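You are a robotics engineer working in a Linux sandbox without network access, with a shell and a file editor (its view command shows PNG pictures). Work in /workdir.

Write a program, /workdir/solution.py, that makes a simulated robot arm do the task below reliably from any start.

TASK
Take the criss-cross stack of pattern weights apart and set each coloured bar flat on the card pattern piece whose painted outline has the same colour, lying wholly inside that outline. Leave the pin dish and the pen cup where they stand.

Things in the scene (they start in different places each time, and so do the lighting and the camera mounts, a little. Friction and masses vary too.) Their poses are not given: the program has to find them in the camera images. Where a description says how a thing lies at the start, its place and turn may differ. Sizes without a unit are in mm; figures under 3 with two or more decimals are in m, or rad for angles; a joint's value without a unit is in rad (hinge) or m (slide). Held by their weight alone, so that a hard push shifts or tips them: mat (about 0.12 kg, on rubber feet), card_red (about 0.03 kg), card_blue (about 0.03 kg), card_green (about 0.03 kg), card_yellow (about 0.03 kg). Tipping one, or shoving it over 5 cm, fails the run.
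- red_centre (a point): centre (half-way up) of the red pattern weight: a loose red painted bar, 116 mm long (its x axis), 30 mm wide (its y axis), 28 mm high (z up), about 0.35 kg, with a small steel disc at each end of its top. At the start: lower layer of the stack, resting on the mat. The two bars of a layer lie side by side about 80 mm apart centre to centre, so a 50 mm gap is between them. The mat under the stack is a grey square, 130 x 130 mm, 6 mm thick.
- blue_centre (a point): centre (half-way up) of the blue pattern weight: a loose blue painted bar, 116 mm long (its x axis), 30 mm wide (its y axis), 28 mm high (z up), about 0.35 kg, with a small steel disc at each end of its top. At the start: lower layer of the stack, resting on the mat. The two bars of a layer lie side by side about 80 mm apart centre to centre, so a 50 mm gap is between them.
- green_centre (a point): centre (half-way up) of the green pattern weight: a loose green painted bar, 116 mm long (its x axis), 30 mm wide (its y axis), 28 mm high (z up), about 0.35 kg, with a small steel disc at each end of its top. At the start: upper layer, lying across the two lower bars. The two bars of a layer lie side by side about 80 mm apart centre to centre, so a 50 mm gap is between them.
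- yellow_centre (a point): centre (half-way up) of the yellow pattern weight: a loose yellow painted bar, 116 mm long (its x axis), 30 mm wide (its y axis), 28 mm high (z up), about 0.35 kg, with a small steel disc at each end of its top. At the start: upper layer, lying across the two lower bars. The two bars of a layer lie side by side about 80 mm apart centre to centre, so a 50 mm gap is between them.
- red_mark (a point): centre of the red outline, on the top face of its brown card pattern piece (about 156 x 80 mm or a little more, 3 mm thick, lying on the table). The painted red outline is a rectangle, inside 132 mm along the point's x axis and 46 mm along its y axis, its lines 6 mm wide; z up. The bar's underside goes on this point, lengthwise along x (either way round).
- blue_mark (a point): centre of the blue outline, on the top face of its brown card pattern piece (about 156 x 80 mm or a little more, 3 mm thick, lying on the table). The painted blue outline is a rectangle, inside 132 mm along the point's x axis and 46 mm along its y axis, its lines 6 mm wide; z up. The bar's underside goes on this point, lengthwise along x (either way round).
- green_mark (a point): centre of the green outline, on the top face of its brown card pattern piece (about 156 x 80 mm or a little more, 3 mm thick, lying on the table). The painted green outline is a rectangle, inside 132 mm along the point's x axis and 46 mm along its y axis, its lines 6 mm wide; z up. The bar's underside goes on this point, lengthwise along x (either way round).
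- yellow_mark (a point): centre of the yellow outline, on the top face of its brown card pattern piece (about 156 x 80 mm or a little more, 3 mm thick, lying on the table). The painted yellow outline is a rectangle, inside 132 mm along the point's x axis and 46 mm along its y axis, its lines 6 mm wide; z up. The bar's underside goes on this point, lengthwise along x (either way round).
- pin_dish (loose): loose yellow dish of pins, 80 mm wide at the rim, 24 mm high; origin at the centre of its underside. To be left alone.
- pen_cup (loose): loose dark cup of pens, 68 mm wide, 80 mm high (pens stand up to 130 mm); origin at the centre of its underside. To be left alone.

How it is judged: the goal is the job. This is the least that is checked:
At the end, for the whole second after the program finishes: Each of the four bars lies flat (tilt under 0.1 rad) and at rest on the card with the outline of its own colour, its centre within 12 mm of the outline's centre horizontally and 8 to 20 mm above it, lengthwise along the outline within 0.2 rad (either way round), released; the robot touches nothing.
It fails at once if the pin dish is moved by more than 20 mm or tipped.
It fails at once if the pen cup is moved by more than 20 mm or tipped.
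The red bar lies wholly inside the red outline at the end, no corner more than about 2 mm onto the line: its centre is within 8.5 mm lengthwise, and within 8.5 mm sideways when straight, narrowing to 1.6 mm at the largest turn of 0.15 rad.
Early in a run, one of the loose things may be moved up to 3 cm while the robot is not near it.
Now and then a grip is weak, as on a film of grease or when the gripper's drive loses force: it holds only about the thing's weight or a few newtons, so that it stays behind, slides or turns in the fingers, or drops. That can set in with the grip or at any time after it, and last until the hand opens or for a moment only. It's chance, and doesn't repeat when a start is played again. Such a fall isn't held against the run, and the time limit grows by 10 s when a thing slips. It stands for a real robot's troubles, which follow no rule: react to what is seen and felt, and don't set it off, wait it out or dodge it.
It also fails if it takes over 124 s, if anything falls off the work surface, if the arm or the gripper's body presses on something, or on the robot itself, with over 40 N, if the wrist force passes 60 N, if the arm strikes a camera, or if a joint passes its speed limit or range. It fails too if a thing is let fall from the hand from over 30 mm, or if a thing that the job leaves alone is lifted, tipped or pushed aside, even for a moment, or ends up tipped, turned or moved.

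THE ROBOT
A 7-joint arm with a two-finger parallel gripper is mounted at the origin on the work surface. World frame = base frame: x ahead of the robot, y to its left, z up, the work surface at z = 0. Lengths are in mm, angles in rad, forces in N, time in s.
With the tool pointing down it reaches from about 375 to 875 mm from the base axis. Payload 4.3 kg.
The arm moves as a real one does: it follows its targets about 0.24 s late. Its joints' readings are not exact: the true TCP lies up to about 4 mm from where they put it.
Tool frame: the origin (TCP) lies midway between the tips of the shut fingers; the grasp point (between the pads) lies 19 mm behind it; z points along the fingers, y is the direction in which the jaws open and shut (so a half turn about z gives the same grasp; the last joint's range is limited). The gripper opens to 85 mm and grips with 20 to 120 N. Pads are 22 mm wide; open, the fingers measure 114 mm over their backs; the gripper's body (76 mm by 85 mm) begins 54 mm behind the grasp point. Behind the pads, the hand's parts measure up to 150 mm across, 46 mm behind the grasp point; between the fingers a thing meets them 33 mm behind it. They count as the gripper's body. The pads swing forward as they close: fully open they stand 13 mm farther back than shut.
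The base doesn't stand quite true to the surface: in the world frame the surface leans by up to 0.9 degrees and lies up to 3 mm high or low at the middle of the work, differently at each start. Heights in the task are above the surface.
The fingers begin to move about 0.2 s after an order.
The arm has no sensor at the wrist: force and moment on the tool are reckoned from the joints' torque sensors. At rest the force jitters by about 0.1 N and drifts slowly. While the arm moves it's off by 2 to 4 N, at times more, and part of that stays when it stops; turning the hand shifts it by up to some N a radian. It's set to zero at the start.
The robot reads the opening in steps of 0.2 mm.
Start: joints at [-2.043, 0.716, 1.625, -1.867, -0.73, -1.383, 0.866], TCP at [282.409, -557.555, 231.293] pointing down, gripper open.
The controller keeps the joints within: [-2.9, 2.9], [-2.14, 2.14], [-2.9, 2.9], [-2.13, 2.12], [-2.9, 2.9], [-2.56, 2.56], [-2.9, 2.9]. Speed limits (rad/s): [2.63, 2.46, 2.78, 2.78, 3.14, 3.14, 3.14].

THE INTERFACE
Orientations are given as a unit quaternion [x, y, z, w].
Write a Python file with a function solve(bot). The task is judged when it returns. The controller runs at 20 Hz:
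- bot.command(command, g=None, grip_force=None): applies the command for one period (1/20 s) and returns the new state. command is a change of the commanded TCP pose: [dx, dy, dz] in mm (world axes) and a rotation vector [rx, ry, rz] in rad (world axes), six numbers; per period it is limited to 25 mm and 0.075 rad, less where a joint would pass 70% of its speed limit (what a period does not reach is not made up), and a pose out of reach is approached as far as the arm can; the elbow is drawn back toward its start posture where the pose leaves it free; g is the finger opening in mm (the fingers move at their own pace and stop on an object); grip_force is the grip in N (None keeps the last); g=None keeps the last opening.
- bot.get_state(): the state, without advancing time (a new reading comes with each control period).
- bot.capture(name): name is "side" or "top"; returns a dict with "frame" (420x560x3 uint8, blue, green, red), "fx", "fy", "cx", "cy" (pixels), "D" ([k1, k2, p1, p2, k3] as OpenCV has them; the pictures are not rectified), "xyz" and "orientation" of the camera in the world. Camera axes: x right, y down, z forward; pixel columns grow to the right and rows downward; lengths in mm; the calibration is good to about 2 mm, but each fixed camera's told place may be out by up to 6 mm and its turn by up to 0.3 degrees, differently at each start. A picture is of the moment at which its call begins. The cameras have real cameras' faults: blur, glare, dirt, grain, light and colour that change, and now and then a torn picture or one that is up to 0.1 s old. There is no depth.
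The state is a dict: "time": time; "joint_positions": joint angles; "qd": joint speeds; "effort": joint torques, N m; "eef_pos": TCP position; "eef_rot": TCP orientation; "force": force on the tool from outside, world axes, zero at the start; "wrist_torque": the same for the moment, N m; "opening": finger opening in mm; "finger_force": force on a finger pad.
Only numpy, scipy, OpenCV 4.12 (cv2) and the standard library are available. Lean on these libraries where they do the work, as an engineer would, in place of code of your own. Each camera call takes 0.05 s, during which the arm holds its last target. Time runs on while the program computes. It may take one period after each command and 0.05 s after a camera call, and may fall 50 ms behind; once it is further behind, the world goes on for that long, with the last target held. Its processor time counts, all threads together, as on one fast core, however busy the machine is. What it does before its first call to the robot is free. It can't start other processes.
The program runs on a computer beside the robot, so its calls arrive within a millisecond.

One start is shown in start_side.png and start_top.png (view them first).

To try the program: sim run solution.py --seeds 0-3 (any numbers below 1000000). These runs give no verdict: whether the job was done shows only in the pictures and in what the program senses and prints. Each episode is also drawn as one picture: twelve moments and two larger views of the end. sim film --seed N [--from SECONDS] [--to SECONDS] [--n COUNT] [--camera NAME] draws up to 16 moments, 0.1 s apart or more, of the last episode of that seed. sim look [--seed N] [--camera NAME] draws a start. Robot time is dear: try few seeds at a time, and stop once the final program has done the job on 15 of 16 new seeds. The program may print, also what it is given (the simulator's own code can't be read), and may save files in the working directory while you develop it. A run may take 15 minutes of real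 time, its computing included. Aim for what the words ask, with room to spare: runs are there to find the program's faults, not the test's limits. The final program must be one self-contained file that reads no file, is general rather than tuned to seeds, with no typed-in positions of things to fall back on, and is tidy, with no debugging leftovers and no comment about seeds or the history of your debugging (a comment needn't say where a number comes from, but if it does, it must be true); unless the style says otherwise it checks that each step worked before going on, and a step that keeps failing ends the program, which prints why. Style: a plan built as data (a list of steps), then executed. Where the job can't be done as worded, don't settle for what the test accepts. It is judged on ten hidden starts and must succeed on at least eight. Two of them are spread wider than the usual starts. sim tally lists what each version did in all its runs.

View /workdir/start_side.png

View /workdir/start_top.png

```bash
cd /workdir; ls -la; sim --help; python3 -V; nproc
```

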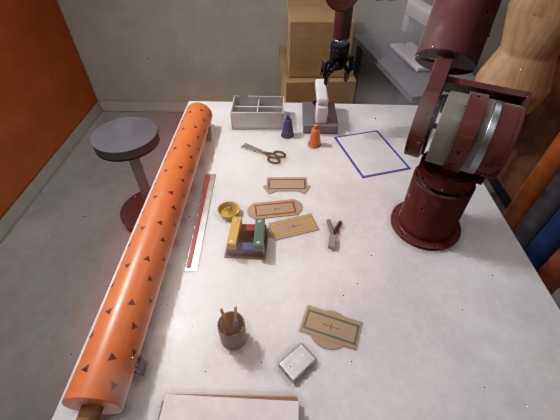

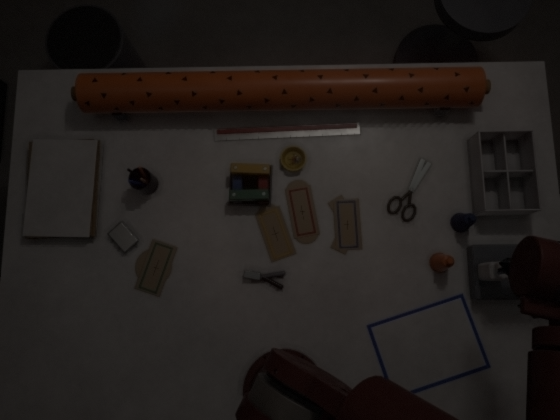

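```text
total 476
drwxr-xr-x  3 agent agent   4096 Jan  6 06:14 .
drwxr-xr-x 23 root  root    4096 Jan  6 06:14 ..
drwxr-xr-x  2 agent agent   4096 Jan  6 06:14 pics
-rw-r--r--  1 agent agent 263178 Jan  1  1970 start_side.png
-rw-r--r--  1 agent agent 207553 Jan  1  1970 start_top.png
usage: sim [-h] {run,look,film,tally} ...

positional arguments:
  {run,look,film,tally}

options:
  -h, --help            show this help message and exit
Python 3.13.15
4
```

```bash
cd /workdir; for c in run look film tally; do sim $c --help; done; ls pics; sim tally; python3 -c "
import cv2
for n in ['top','side']:
    im=cv2.imread(f'start_{n}.png')
    c=im[130:310,120:380] if n=='top' else im[165:365,190:380]
    c=(c.astype('float32')*(3 if n=='top' else 1)).clip(0,255).astype('uint8')
    cv2.imwrite(f'/tmp/z_{n}.png',cv2.resize(c,None,fx=5,fy=5,interpolation=cv2.INTER_CUBIC))
"
```

View /tmp/z_top.png

View /tmp/z_side.png

```text
usage: sim run [-h] [--seeds SEEDS] [--film] program

positional arguments:
  program

options:
  -h, --help     show this help message and exit
  --seeds SEEDS
  --film
usage: sim look [-h] [--seed SEED] [--camera CAMERA]

options:
  -h, --help       show this help message and exit
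  --seed SEED
  --camera CAMERA
usage: sim film [-h] [--seed SEED] [--from START] [--to STOP] [--n N]
                [--camera CAMERA]

options:
  -h, --help       show this help message and exit
  --seed SEED
  --from START
  --to STOP
  --n N
  --camera CAMERA
usage: sim tally [-h] [program]

positional arguments:
  program

options:
  -h, --help  show this help message and exit
no runs yet
```

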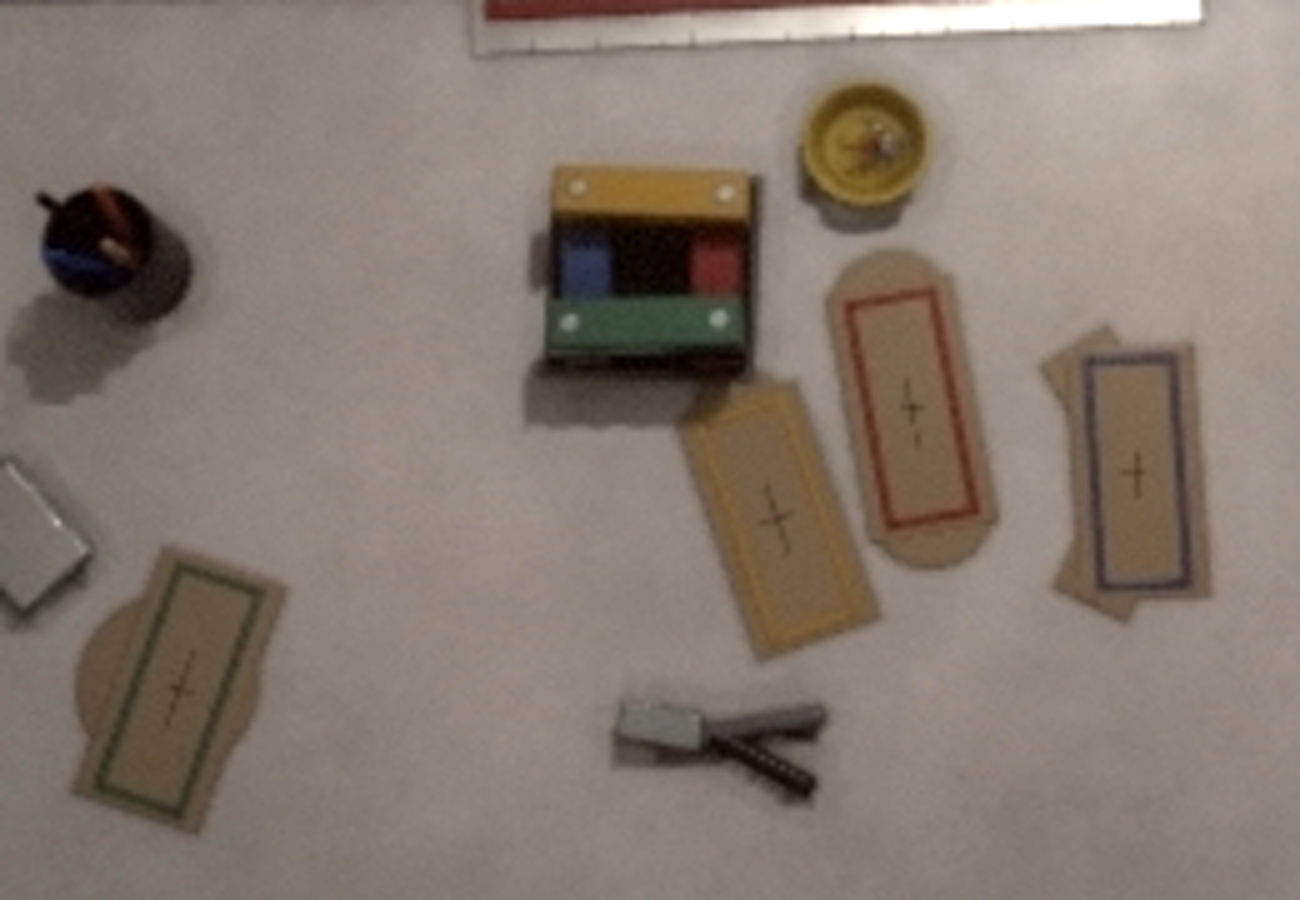

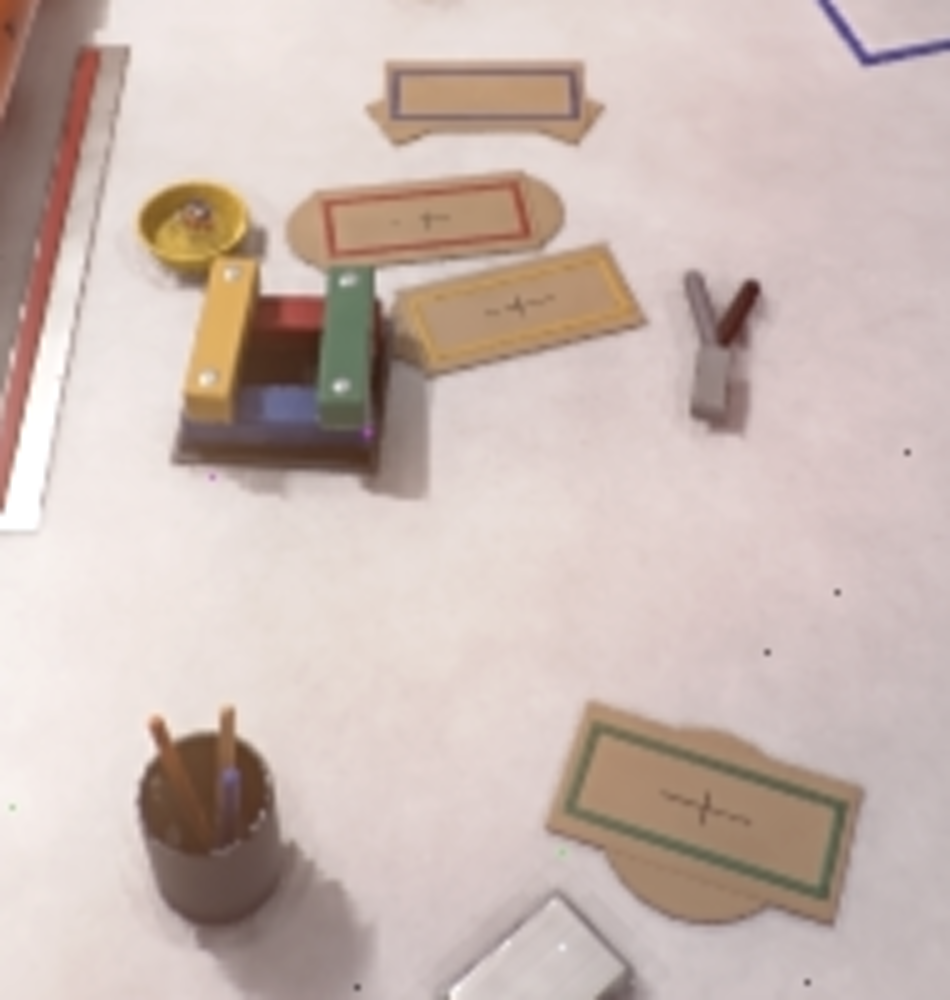

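```bash
cd /workdir; for s in 1 2 3 4 5 6; do sim look --seed $s --camera top;  sim look --seed $s --camera side; done; ls pics
```

```text
picture: /workdir/pics/look_1.png
picture: /workdir/pics/look_2.png
picture: /workdir/pics/look_3.png
picture: /workdir/pics/look_4.png
picture: /workdir/pics/look_5.png
picture: /workdir/pics/look_6.png
picture: /workdir/pics/look_7.png
picture: /workdir/pics/look_8.png
picture: /workdir/pics/look_9.png
picture: /workdir/pics/look_10.png
picture: /workdir/pics/look_11.png
picture: /workdir/pics/look_12.png
look_1.png
look_10.png
look_11.png
look_12.png
look_2.png
look_3.png
look_4.png
look_5.png
look_6.png
look_7.png
look_8.png
look_9.png
```

```bash
cd /workdir; python3 -c "
import cv2,numpy as np
ims=[cv2.imread(f'pics/look_{i}.png') for i in range(1,13)]
print(ims[0].shape)
ims=[cv2.resize(i,(560,420),interpolation=cv2.INTER_AREA) for i in ims]
t=ims[0::2];s=ims[1::2]
cv2.imwrite('/tmp/a.png',np.vstack([np.hstack(t[:3]),np.hstack(s[:3]),np.hstack(t[3:]),np.hstack(s[3:])]))
"
```

View /tmp/a.png

```text
(420, 560, 3)
```

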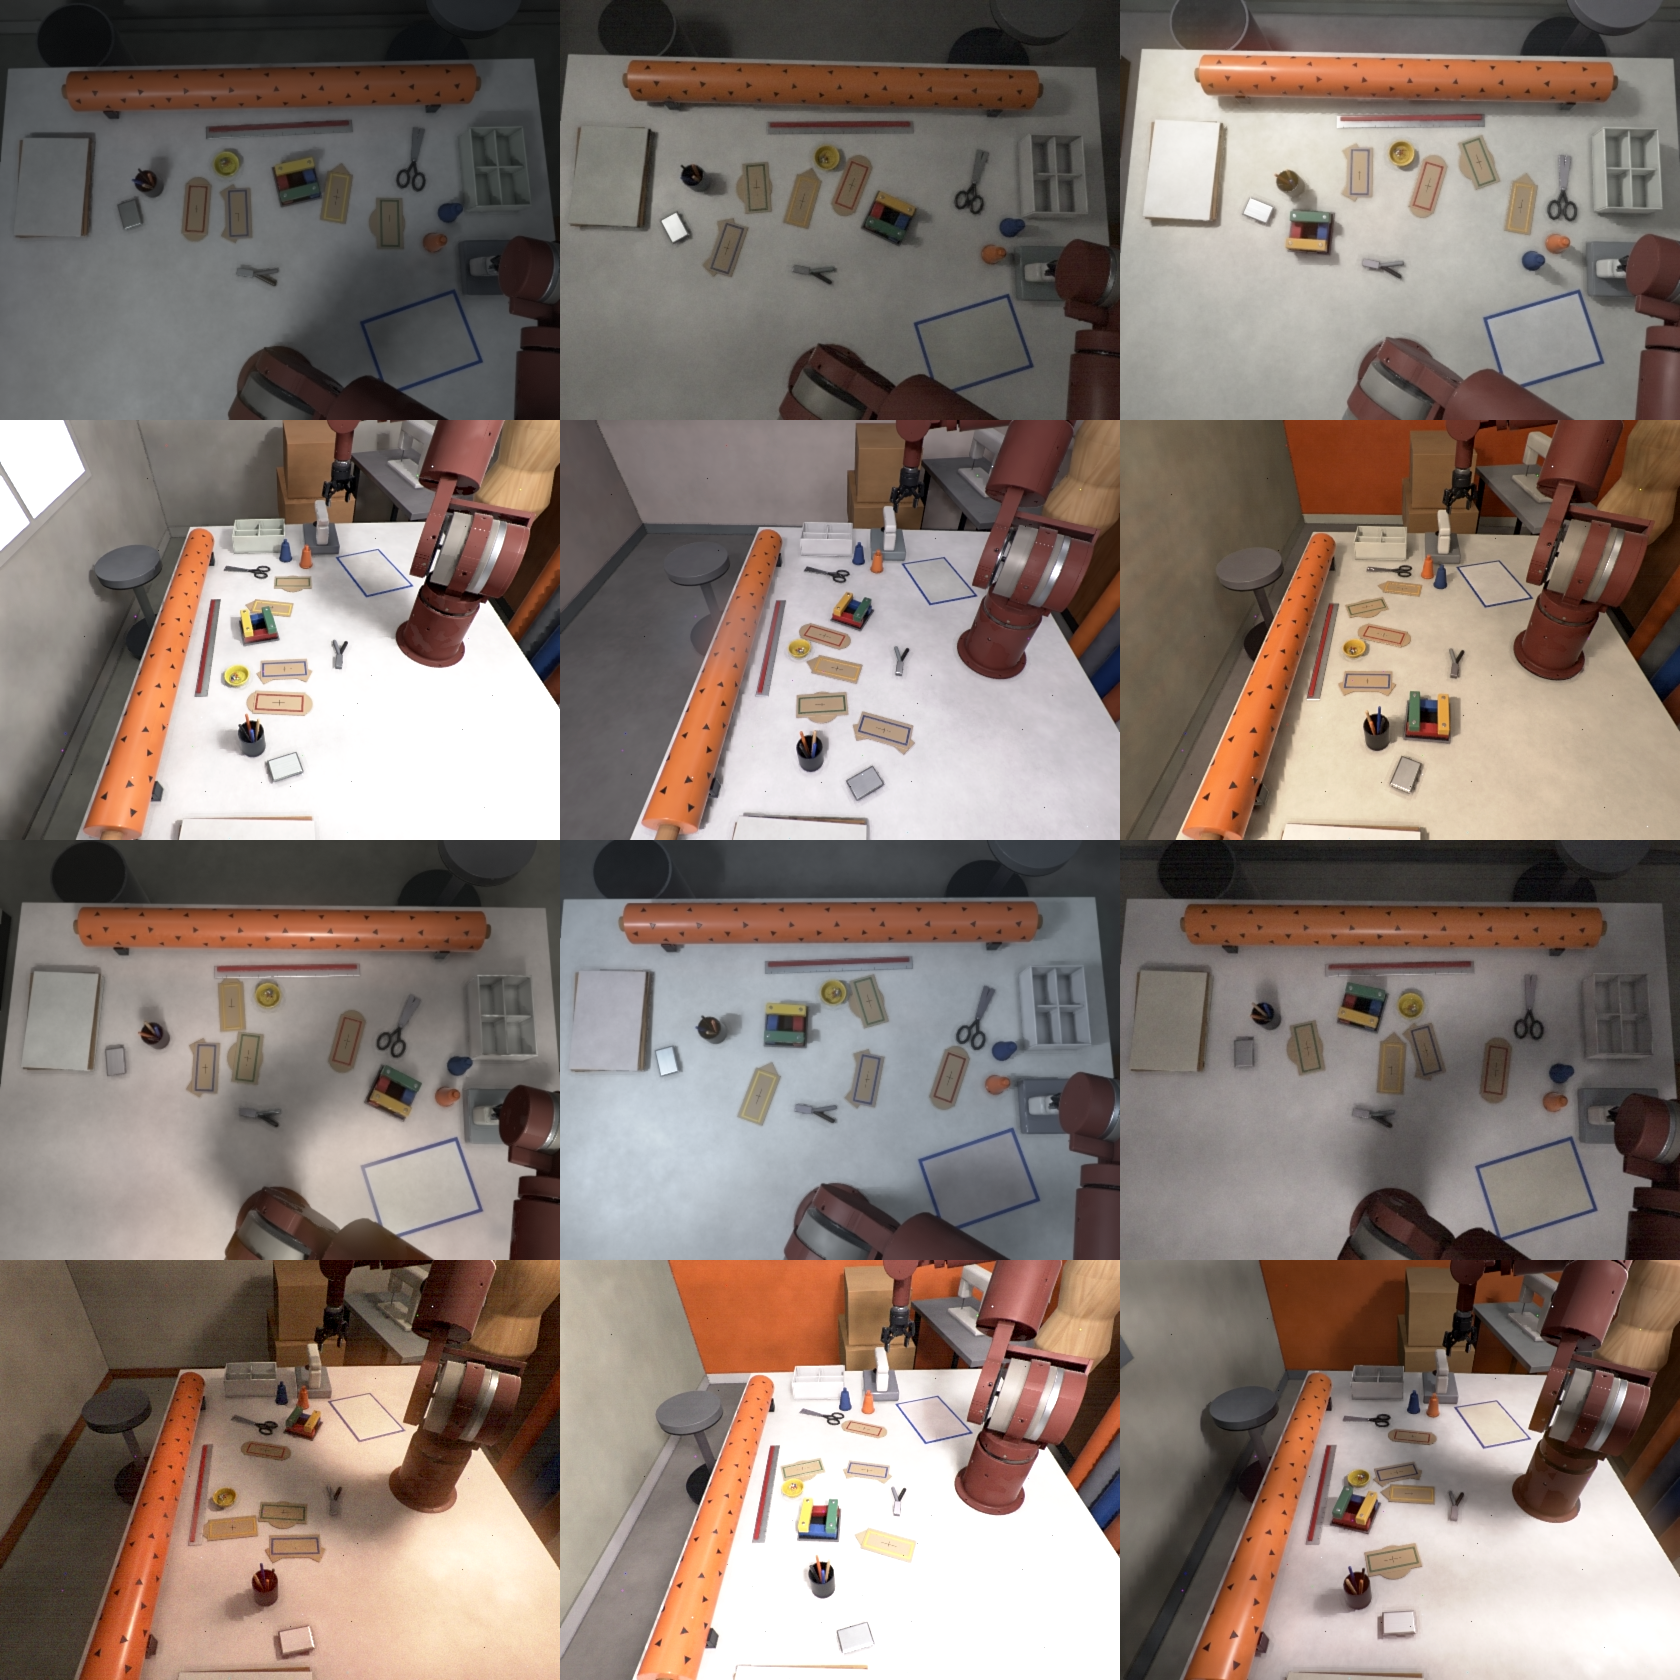

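```bash
cd /workdir; mkdir -p dev data; cat > dev/grab.py <<'E'
import pickle,time,os,numpy as np
def solve(bot):
    d={'top':[],'side':[]}
    for i in range(6):
        for n in d: d[n].append(bot.capture(n))
    k=len([f for f in os.listdir('data') if f.startswith('g')])
    pickle.dump(d,open(f'data/g{k}_{os.getpid()}_{int(time.time()*1000)%100000}.pk','wb'))
    for n in d: print(n,{a:np.round(b,4).tolist() for a,b in d[n][0].items() if a!='frame'})
    print(bot.get_state())
E
time sim run dev/grab.py --seeds 0-7; ls data
```

```text
seed 0: ran (1.9 s)
  peaks (forces smoothed over 0.04 s; joint_speed as a share of its limit): {'wrist_N': 0.03, 'joint_speed': 0.0}
  printed:
    top {'fx': 469.0612, 'fy': 469.0612, 'cx': 279.5, 'cy': 209.5, 'D': [0.0, 0.0, 0.0, 0.0, 0.0], 'xyz': [294.1979, -30.9749, 1391.7243], 'orientation': [-0.7021, 0.7076, -0.0539, 0.0585]}
    side {'fx': 341.5038, 'fy': 341.0225, 'cx': 284.6538, 'cy': 210.1738, 'D': [-0.0514, 0.0587, -0.0005, 0.0008, -0.0193], 'xyz': [503.3253, 775.9632, 877.3385], 'orientation': [-0.0133, 0.9261, -0.3771, -0.003]}
    {'time': 0.6, 'joint_positions': array([-2.04339879,  0.71542328,  1.62431647, -1.86708688, -0.72985955,
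           -1.38329843,  0.86589954]), 'qd': array([-0.00077301, -0.00023824,  0.00031297, -0.00036416,  0.00010841,
            0.00079668, -0.0002728 ]), 'effort': array([ 3.80593165e-01, -1.13569360e+02,  2.09469591e+01,  2.38076318e+01,
           -1.31812374e+00,  2.39681185e-02, -4.66527368e-02]), 'eef_pos': array([ 282.21226172, -557.48388982,  231.19728681]), 'eef_rot': array([ 8.52005464e-01, -5.23532848e-01, -2.00221100e-04,  8.45383643e-05]), 'force': array([-0.31620878, -1.18017282, -0.22215315]), 'wrist_torque': array([-0.19588284,  0.06265985, -0.04881179]), 'finger_force': 0.0, 'opening': 85.34400000000001}
seed 1: ran (1.9 s)
  peaks (forces smoothed over 0.04 s; joint_speed as a share of its limit): {'wrist_N': 0.03, 'joint_speed': 0.0}
  printed:
    top {'fx': 469.0612, 'fy': 469.0612, 'cx': 279.5, 'cy': 209.5, 'D': [0.0, 0.0, 0.0, 0.0, 0.0], 'xyz': [293.8689, -7.622, 1412.7111], 'orientation': [-0.6978, 0.7121, -0.0537, 0.0552]}
    side {'fx': 341.5038, 'fy': 341.0225, 'cx': 284.6538, 'cy': 210.1738, 'D': [-0.0514, 0.0587, -0.0005, 0.0008, -0.0193], 'xyz': [513.6239, 798.3148, 881.5807], 'orientation': [0.0064, 0.9256, -0.3783, -0.0013]}
    {'time': 0.6, 'joint_positions': array([-2.04341553,  0.71543245,  1.62431277, -1.86708179, -0.7298617 ,
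           -1.38330311,  0.8658973 ]), 'qd': array([ 7.86441548e-04, -8.48642717e-05,  2.81008461e-04, -5.46512005e-05,
            1.39462725e-04,  1.15528005e-04,  4.05365139e-04]), 'effort': array([ 1.01626437e+00, -1.14781656e+02,  2.07769304e+01,  3.25569895e+01,
           -1.90450791e+00,  8.01093369e-02,  2.15216969e-02]), 'eef_pos': array([ 282.20098524, -557.49011672,  231.19460447]), 'eef_rot': array([ 8.52000173e-01, -5.23541458e-01, -2.01786573e-04,  8.15072381e-05]), 'force': array([0.05656648, 0.99593505, 0.05428185]), 'wrist_torque': array([ 2.29801328e-02, -3.91958200e-05,  2.23116564e-02]), 'finger_force': 0.0, 'opening': 85.34400000000001}
seed 2: ran (1.9 s)
  peaks (forces smoothed over 0.04 s; joint_speed as a share of its limit): {'wrist_N': 0.03, 'joint_speed': 0.0}
  printed:
    top {'fx': 469.0612, 'fy': 469.0612, 'cx': 279.5, 'cy': 209.5, 'D': [0.0, 0.0, 0.0, 0.0, 0.0], 'xyz': [284.026, -6.5533, 1414.4429], 'orientation': [0.7101, -0.6992, 0.0628, -0.0544]}
    side {'fx': 341.5038, 'fy': 341.0225, 'cx': 284.6538, 'cy': 210.1738, 'D': [-0.0514, 0.0587, -0.0005, 0.0008, -0.0193], 'xyz': [496.5481, 792.0713, 912.045], 'orientation': [-0.0149, 0.928, -0.3722, 0.0065]}
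    {'time': 0.6, 'joint_positions': array([-2.0433965 ,  0.71542354,  1.62431776, -1.86708635, -0.7298597 ,
           -1.38330028,  0.86589906]), 'qd': array([ 7.56125407e-05, -7.06281336e-04, -1.55813663e-04,  6.66108203e-04,
            4.97077432e-04, -5.05570192e-04, -1.91287848e-05]), 'effort': array([-7.63853016e-01, -1.13300083e+02,  2.03038639e+01,  3.25277192e+01,
           -1.75990074e+00, -6.08227725e-02, -2.18525488e-03]), 'eef_pos': array([ 282.21357589, -557.48317325,  231.19769216]), 'eef_rot': array([ 8.52006360e-01, -5.23531389e-01, -2.00469092e-04,  8.47040289e-05]), 'force': array([0.3729157 , 0.11247834, 0.02709278]), 'wrist_torque': array([-0.00447548,  0.02469115, -0.00437539]), 'finger_force': 0.0, 'opening': 85.34400000000001}
seed 3: ran (1.9 s)
  peaks (forces smoothed over 0.04 s; joint_speed as a share of its limit): {'wrist_N': 0.04, 'joint_speed': 0.0}
  printed:
    top {'fx': 469.0612, 'fy': 469.0612, 'cx': 279.5, 'cy': 209.5, 'D': [0.0, 0.0, 0.0, 0.0, 0.0], 'xyz': [279.7414, -14.7303, 1410.9038], 'orientation': [0.713, -0.697, 0.0499, -0.0575]}
    side {'fx': 341.5038, 'fy': 341.0225, 'cx': 284.6538, 'cy': 210.1738, 'D': [-0.0514, 0.0587, -0.0005, 0.0008, -0.0193], 'xyz': [469.7039, 803.3627, 869.58], 'orientation': [-0.0072, 0.9197, -0.3925, 0.0077]}
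    {'time': 0.6, 'joint_positions': array([-2.04338472,  0.71542564,  1.62432194, -1.86708384, -0.72985981,
           -1.38329775,  0.8658984 ]), 'qd': array([-6.89668921e-04, -3.09883933e-04, -5.26338731e-04,  2.35700029e-04,
           -6.12151485e-04,  8.37320712e-05, -3.23051181e-04]), 'effort': array([-1.71093900e+00, -1.13313804e+02,  2.84219830e+01,  2.37645406e+01,
           -1.59805761e+00, -1.45994688e-01, -6.68852191e-03]), 'eef_pos': array([ 282.22362433, -557.48036477,  231.19874586]), 'eef_rot': array([ 8.52010017e-01, -5.23525439e-01, -1.97027411e-04,  8.30692575e-05]), 'force': array([ 0.25240148, -0.44747057,  0.05207671]), 'wrist_torque': array([-0.03781867, -0.02245874,  0.00337633]), 'finger_force': 0.0, 'opening': 85.34400000000001}
seed 4: ran (1.9 s)
  peaks (forces smoothed over 0.04 s; joint_speed as a share of its limit): {'wrist_N': 0.03, 'joint_speed': 0.0}
  printed:
    top {'fx': 469.0612, 'fy': 469.0612, 'cx': 279.5, 'cy': 209.5, 'D': [0.0, 0.0, 0.0, 0.0, 0.0], 'xyz': [289.87, -18.1379, 1418.4786], 'orientation': [0.7088, -0.7009, 0.0529, -0.0597]}
    side {'fx': 341.5038, 'fy': 341.0225, 'cx': 284.6538, 'cy': 210.1738, 'D': [-0.0514, 0.0587, -0.0005, 0.0008, -0.0193], 'xyz': [526.2172, 772.8236, 897.7389], 'orientation': [0.0139, 0.9268, -0.3752, -0.0134]}
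    {'time': 0.6, 'joint_positions': array([-2.04340981,  0.71543023,  1.6243134 , -1.86708188, -0.72986153,
           -1.38330056,  0.86589957]), 'qd': array([ 6.44737408e-05,  2.72772211e-04, -2.90529403e-06,  1.64376765e-04,
           -4.51336927e-04,  2.87639916e-04,  7.85038617e-04]), 'effort': array([ 7.05567046e-01, -1.14952146e+02,  2.07849715e+01,  3.22967889e+01,
           -1.89487578e+00, -8.83862142e-02, -3.50878798e-02]), 'eef_pos': array([ 282.20524002, -557.48883278,  231.19554067]), 'eef_rot': array([ 8.52001202e-01, -5.23539783e-01, -2.00344737e-04,  8.21225659e-05]), 'force': array([ 0.38958534,  0.43923391, -0.27267085]), 'wrist_torque': array([ 0.07073553, -0.07408908, -0.0397837 ]), 'finger_force': 0.0, 'opening': 85.34400000000001}
seed 5: ran (1.9 s)
  peaks (forces smoothed over 0.04 s; joint_speed as a share of its limit): {'wrist_N': 0.03, 'joint_speed': 0.0}
  printed:
    top {'fx': 469.0612, 'fy': 469.0612, 'cx': 279.5, 'cy': 209.5, 'D': [0.0, 0.0, 0.0, 0.0, 0.0], 'xyz': [286.6728, -14.9961, 1400.49], 'orientation': [-0.6993, 0.7106, -0.0557, 0.0541]}
    side {'fx': 341.5038, 'fy': 341.0225, 'cx': 284.6538, 'cy': 210.1738, 'D': [-0.0514, 0.0587, -0.0005, 0.0008, -0.0193], 'xyz': [485.942, 782.775, 897.3745], 'orientation': [0.0044, 0.9257, -0.3782, 0.0084]}
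    {'time': 0.6, 'joint_positions': array([-2.04339618,  0.71543291,  1.62431738, -1.86708748, -0.72985831,
           -1.38330096,  0.8658998 ]), 'qd': array([ 5.12961726e-04, -2.60320310e-04, -2.89454373e-04, -4.32780383e-04,
            1.43089517e-04,  1.09474249e-04,  5.25955772e-05]), 'effort': array([-6.80317937e-01, -1.13517860e+02,  2.85128717e+01,  2.42481702e+01,
           -2.05646570e+00, -2.13451606e-01, -4.25978131e-02]), 'eef_pos': array([ 282.21377036, -557.48103417,  231.19371512]), 'eef_rot': array([ 8.52006300e-01, -5.23531486e-01, -2.01916534e-04,  7.95586831e-05]), 'force': array([ 0.55822956,  0.51175871, -0.11356292]), 'wrist_torque': array([ 0.14770373, -0.16834521, -0.05022931]), 'finger_force': 0.0, 'opening': 85.34400000000001}
seed 6: ran (1.9 s)
  peaks (forces smoothed over 0.04 s; joint_speed as a share of its limit): {'wrist_N': 0.03, 'joint_speed': 0.0}
  printed:
    top {'fx': 469.0612, 'fy': 469.0612, 'cx': 279.5, 'cy': 209.5, 'D': [0.0, 0.0, 0.0, 0.0, 0.0], 'xyz': [328.4796, -26.6054, 1407.9198], 'orientation': [0.71, -0.701, 0.0478, -0.0477]}
    side {'fx': 341.5038, 'fy': 341.0225, 'cx': 284.6538, 'cy': 210.1738, 'D': [-0.0514, 0.0587, -0.0005, 0.0008, -0.0193], 'xyz': [512.7016, 781.5164, 885.7149], 'orientation': [-0.0062, 0.9228, -0.3851, -0.0121]}
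    {'time': 0.6, 'joint_positions': array([-2.04341256,  0.71542884,  1.62431262, -1.86708322, -0.72985896,
           -1.38330276,  0.86590159]), 'qd': array([-1.55569694e-04, -1.75895357e-04, -6.09406389e-04, -3.93096700e-04,
           -6.77601634e-05,  5.78663311e-04, -2.56886639e-04]), 'effort': array([   0.53582988, -114.81663794,   20.60952803,   32.38621157,
             -2.09974664,   -0.30759626,   -0.15590614]), 'eef_pos': array([ 282.20237789, -557.48824448,  231.19528186]), 'eef_rot': array([ 8.51999907e-01, -5.23541891e-01, -2.02482673e-04,  8.20540221e-05]), 'force': array([ 0.91412748,  0.77873648, -0.52702335]), 'wrist_torque': array([ 0.08995669, -0.22803993, -0.16015217]), 'finger_force': 0.0, 'opening': 85.34400000000001}
seed 7: ran (1.9 s)
  peaks (forces smoothed over 0.04 s; joint_speed as a share of its limit): {'wrist_N': 0.04, 'joint_speed': 0.0}
  printed:
    top {'fx': 469.0612, 'fy': 469.0612, 'cx': 279.5, 'cy': 209.5, 'D': [0.0, 0.0, 0.0, 0.0, 0.0], 'xyz': [263.3319, -35.1893, 1393.7815], 'orientation': [0.714, -0.6944, 0.0544, -0.0713]}
    side {'fx': 341.5038, 'fy': 341.0225, 'cx': 284.6538, 'cy': 210.1738, 'D': [-0.0514, 0.0587, -0.0005, 0.0008, -0.0193], 'xyz': [478.3802, 768.1104, 899.3315], 'orientation': [0.0101, 0.9324, -0.3612, 0.0103]}
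    {'time': 0.6, 'joint_positions': array([-2.0433881 ,  0.71542884,  1.6243206 , -1.86708678, -0.72985865,
           -1.38329596,  0.86589997]), 'qd': array([ 6.65511239e-04, -1.89743987e-04, -6.00131994e-05, -1.38107911e-04,
           -1.96465361e-04,  7.24271327e-04,  3.25578491e-04]), 'effort': array([-1.19643397e+00, -1.13089379e+02,  2.84578205e+01,  3.25745019e+01,
           -1.78650004e+00, -7.44231507e-02,  1.10023811e-02]), 'eef_pos': array([ 282.22143753, -557.47973479,  231.19627437]), 'eef_rot': array([ 8.52008904e-01, -5.23527251e-01, -1.98017517e-04,  8.08530005e-05]), 'force': array([0.15944188, 0.11779119, 0.02395374]), 'wrist_torque': array([ 0.01119658, -0.02659524,  0.00750633]), 'finger_force': 0.0, 'opening': 85.34400000000001}
8 run
g0_1596_79649.pk
g1_1593_82869.pk
g2_1598_83141.pk
g3_1594_92954.pk
g4_3883_14284.pk
g5_3966_15239.pk
g6_3960_16124.pk
g7_4307_27055.pk

real	1m15.438s
user	0m0.068s
sys	0m0.037s
```

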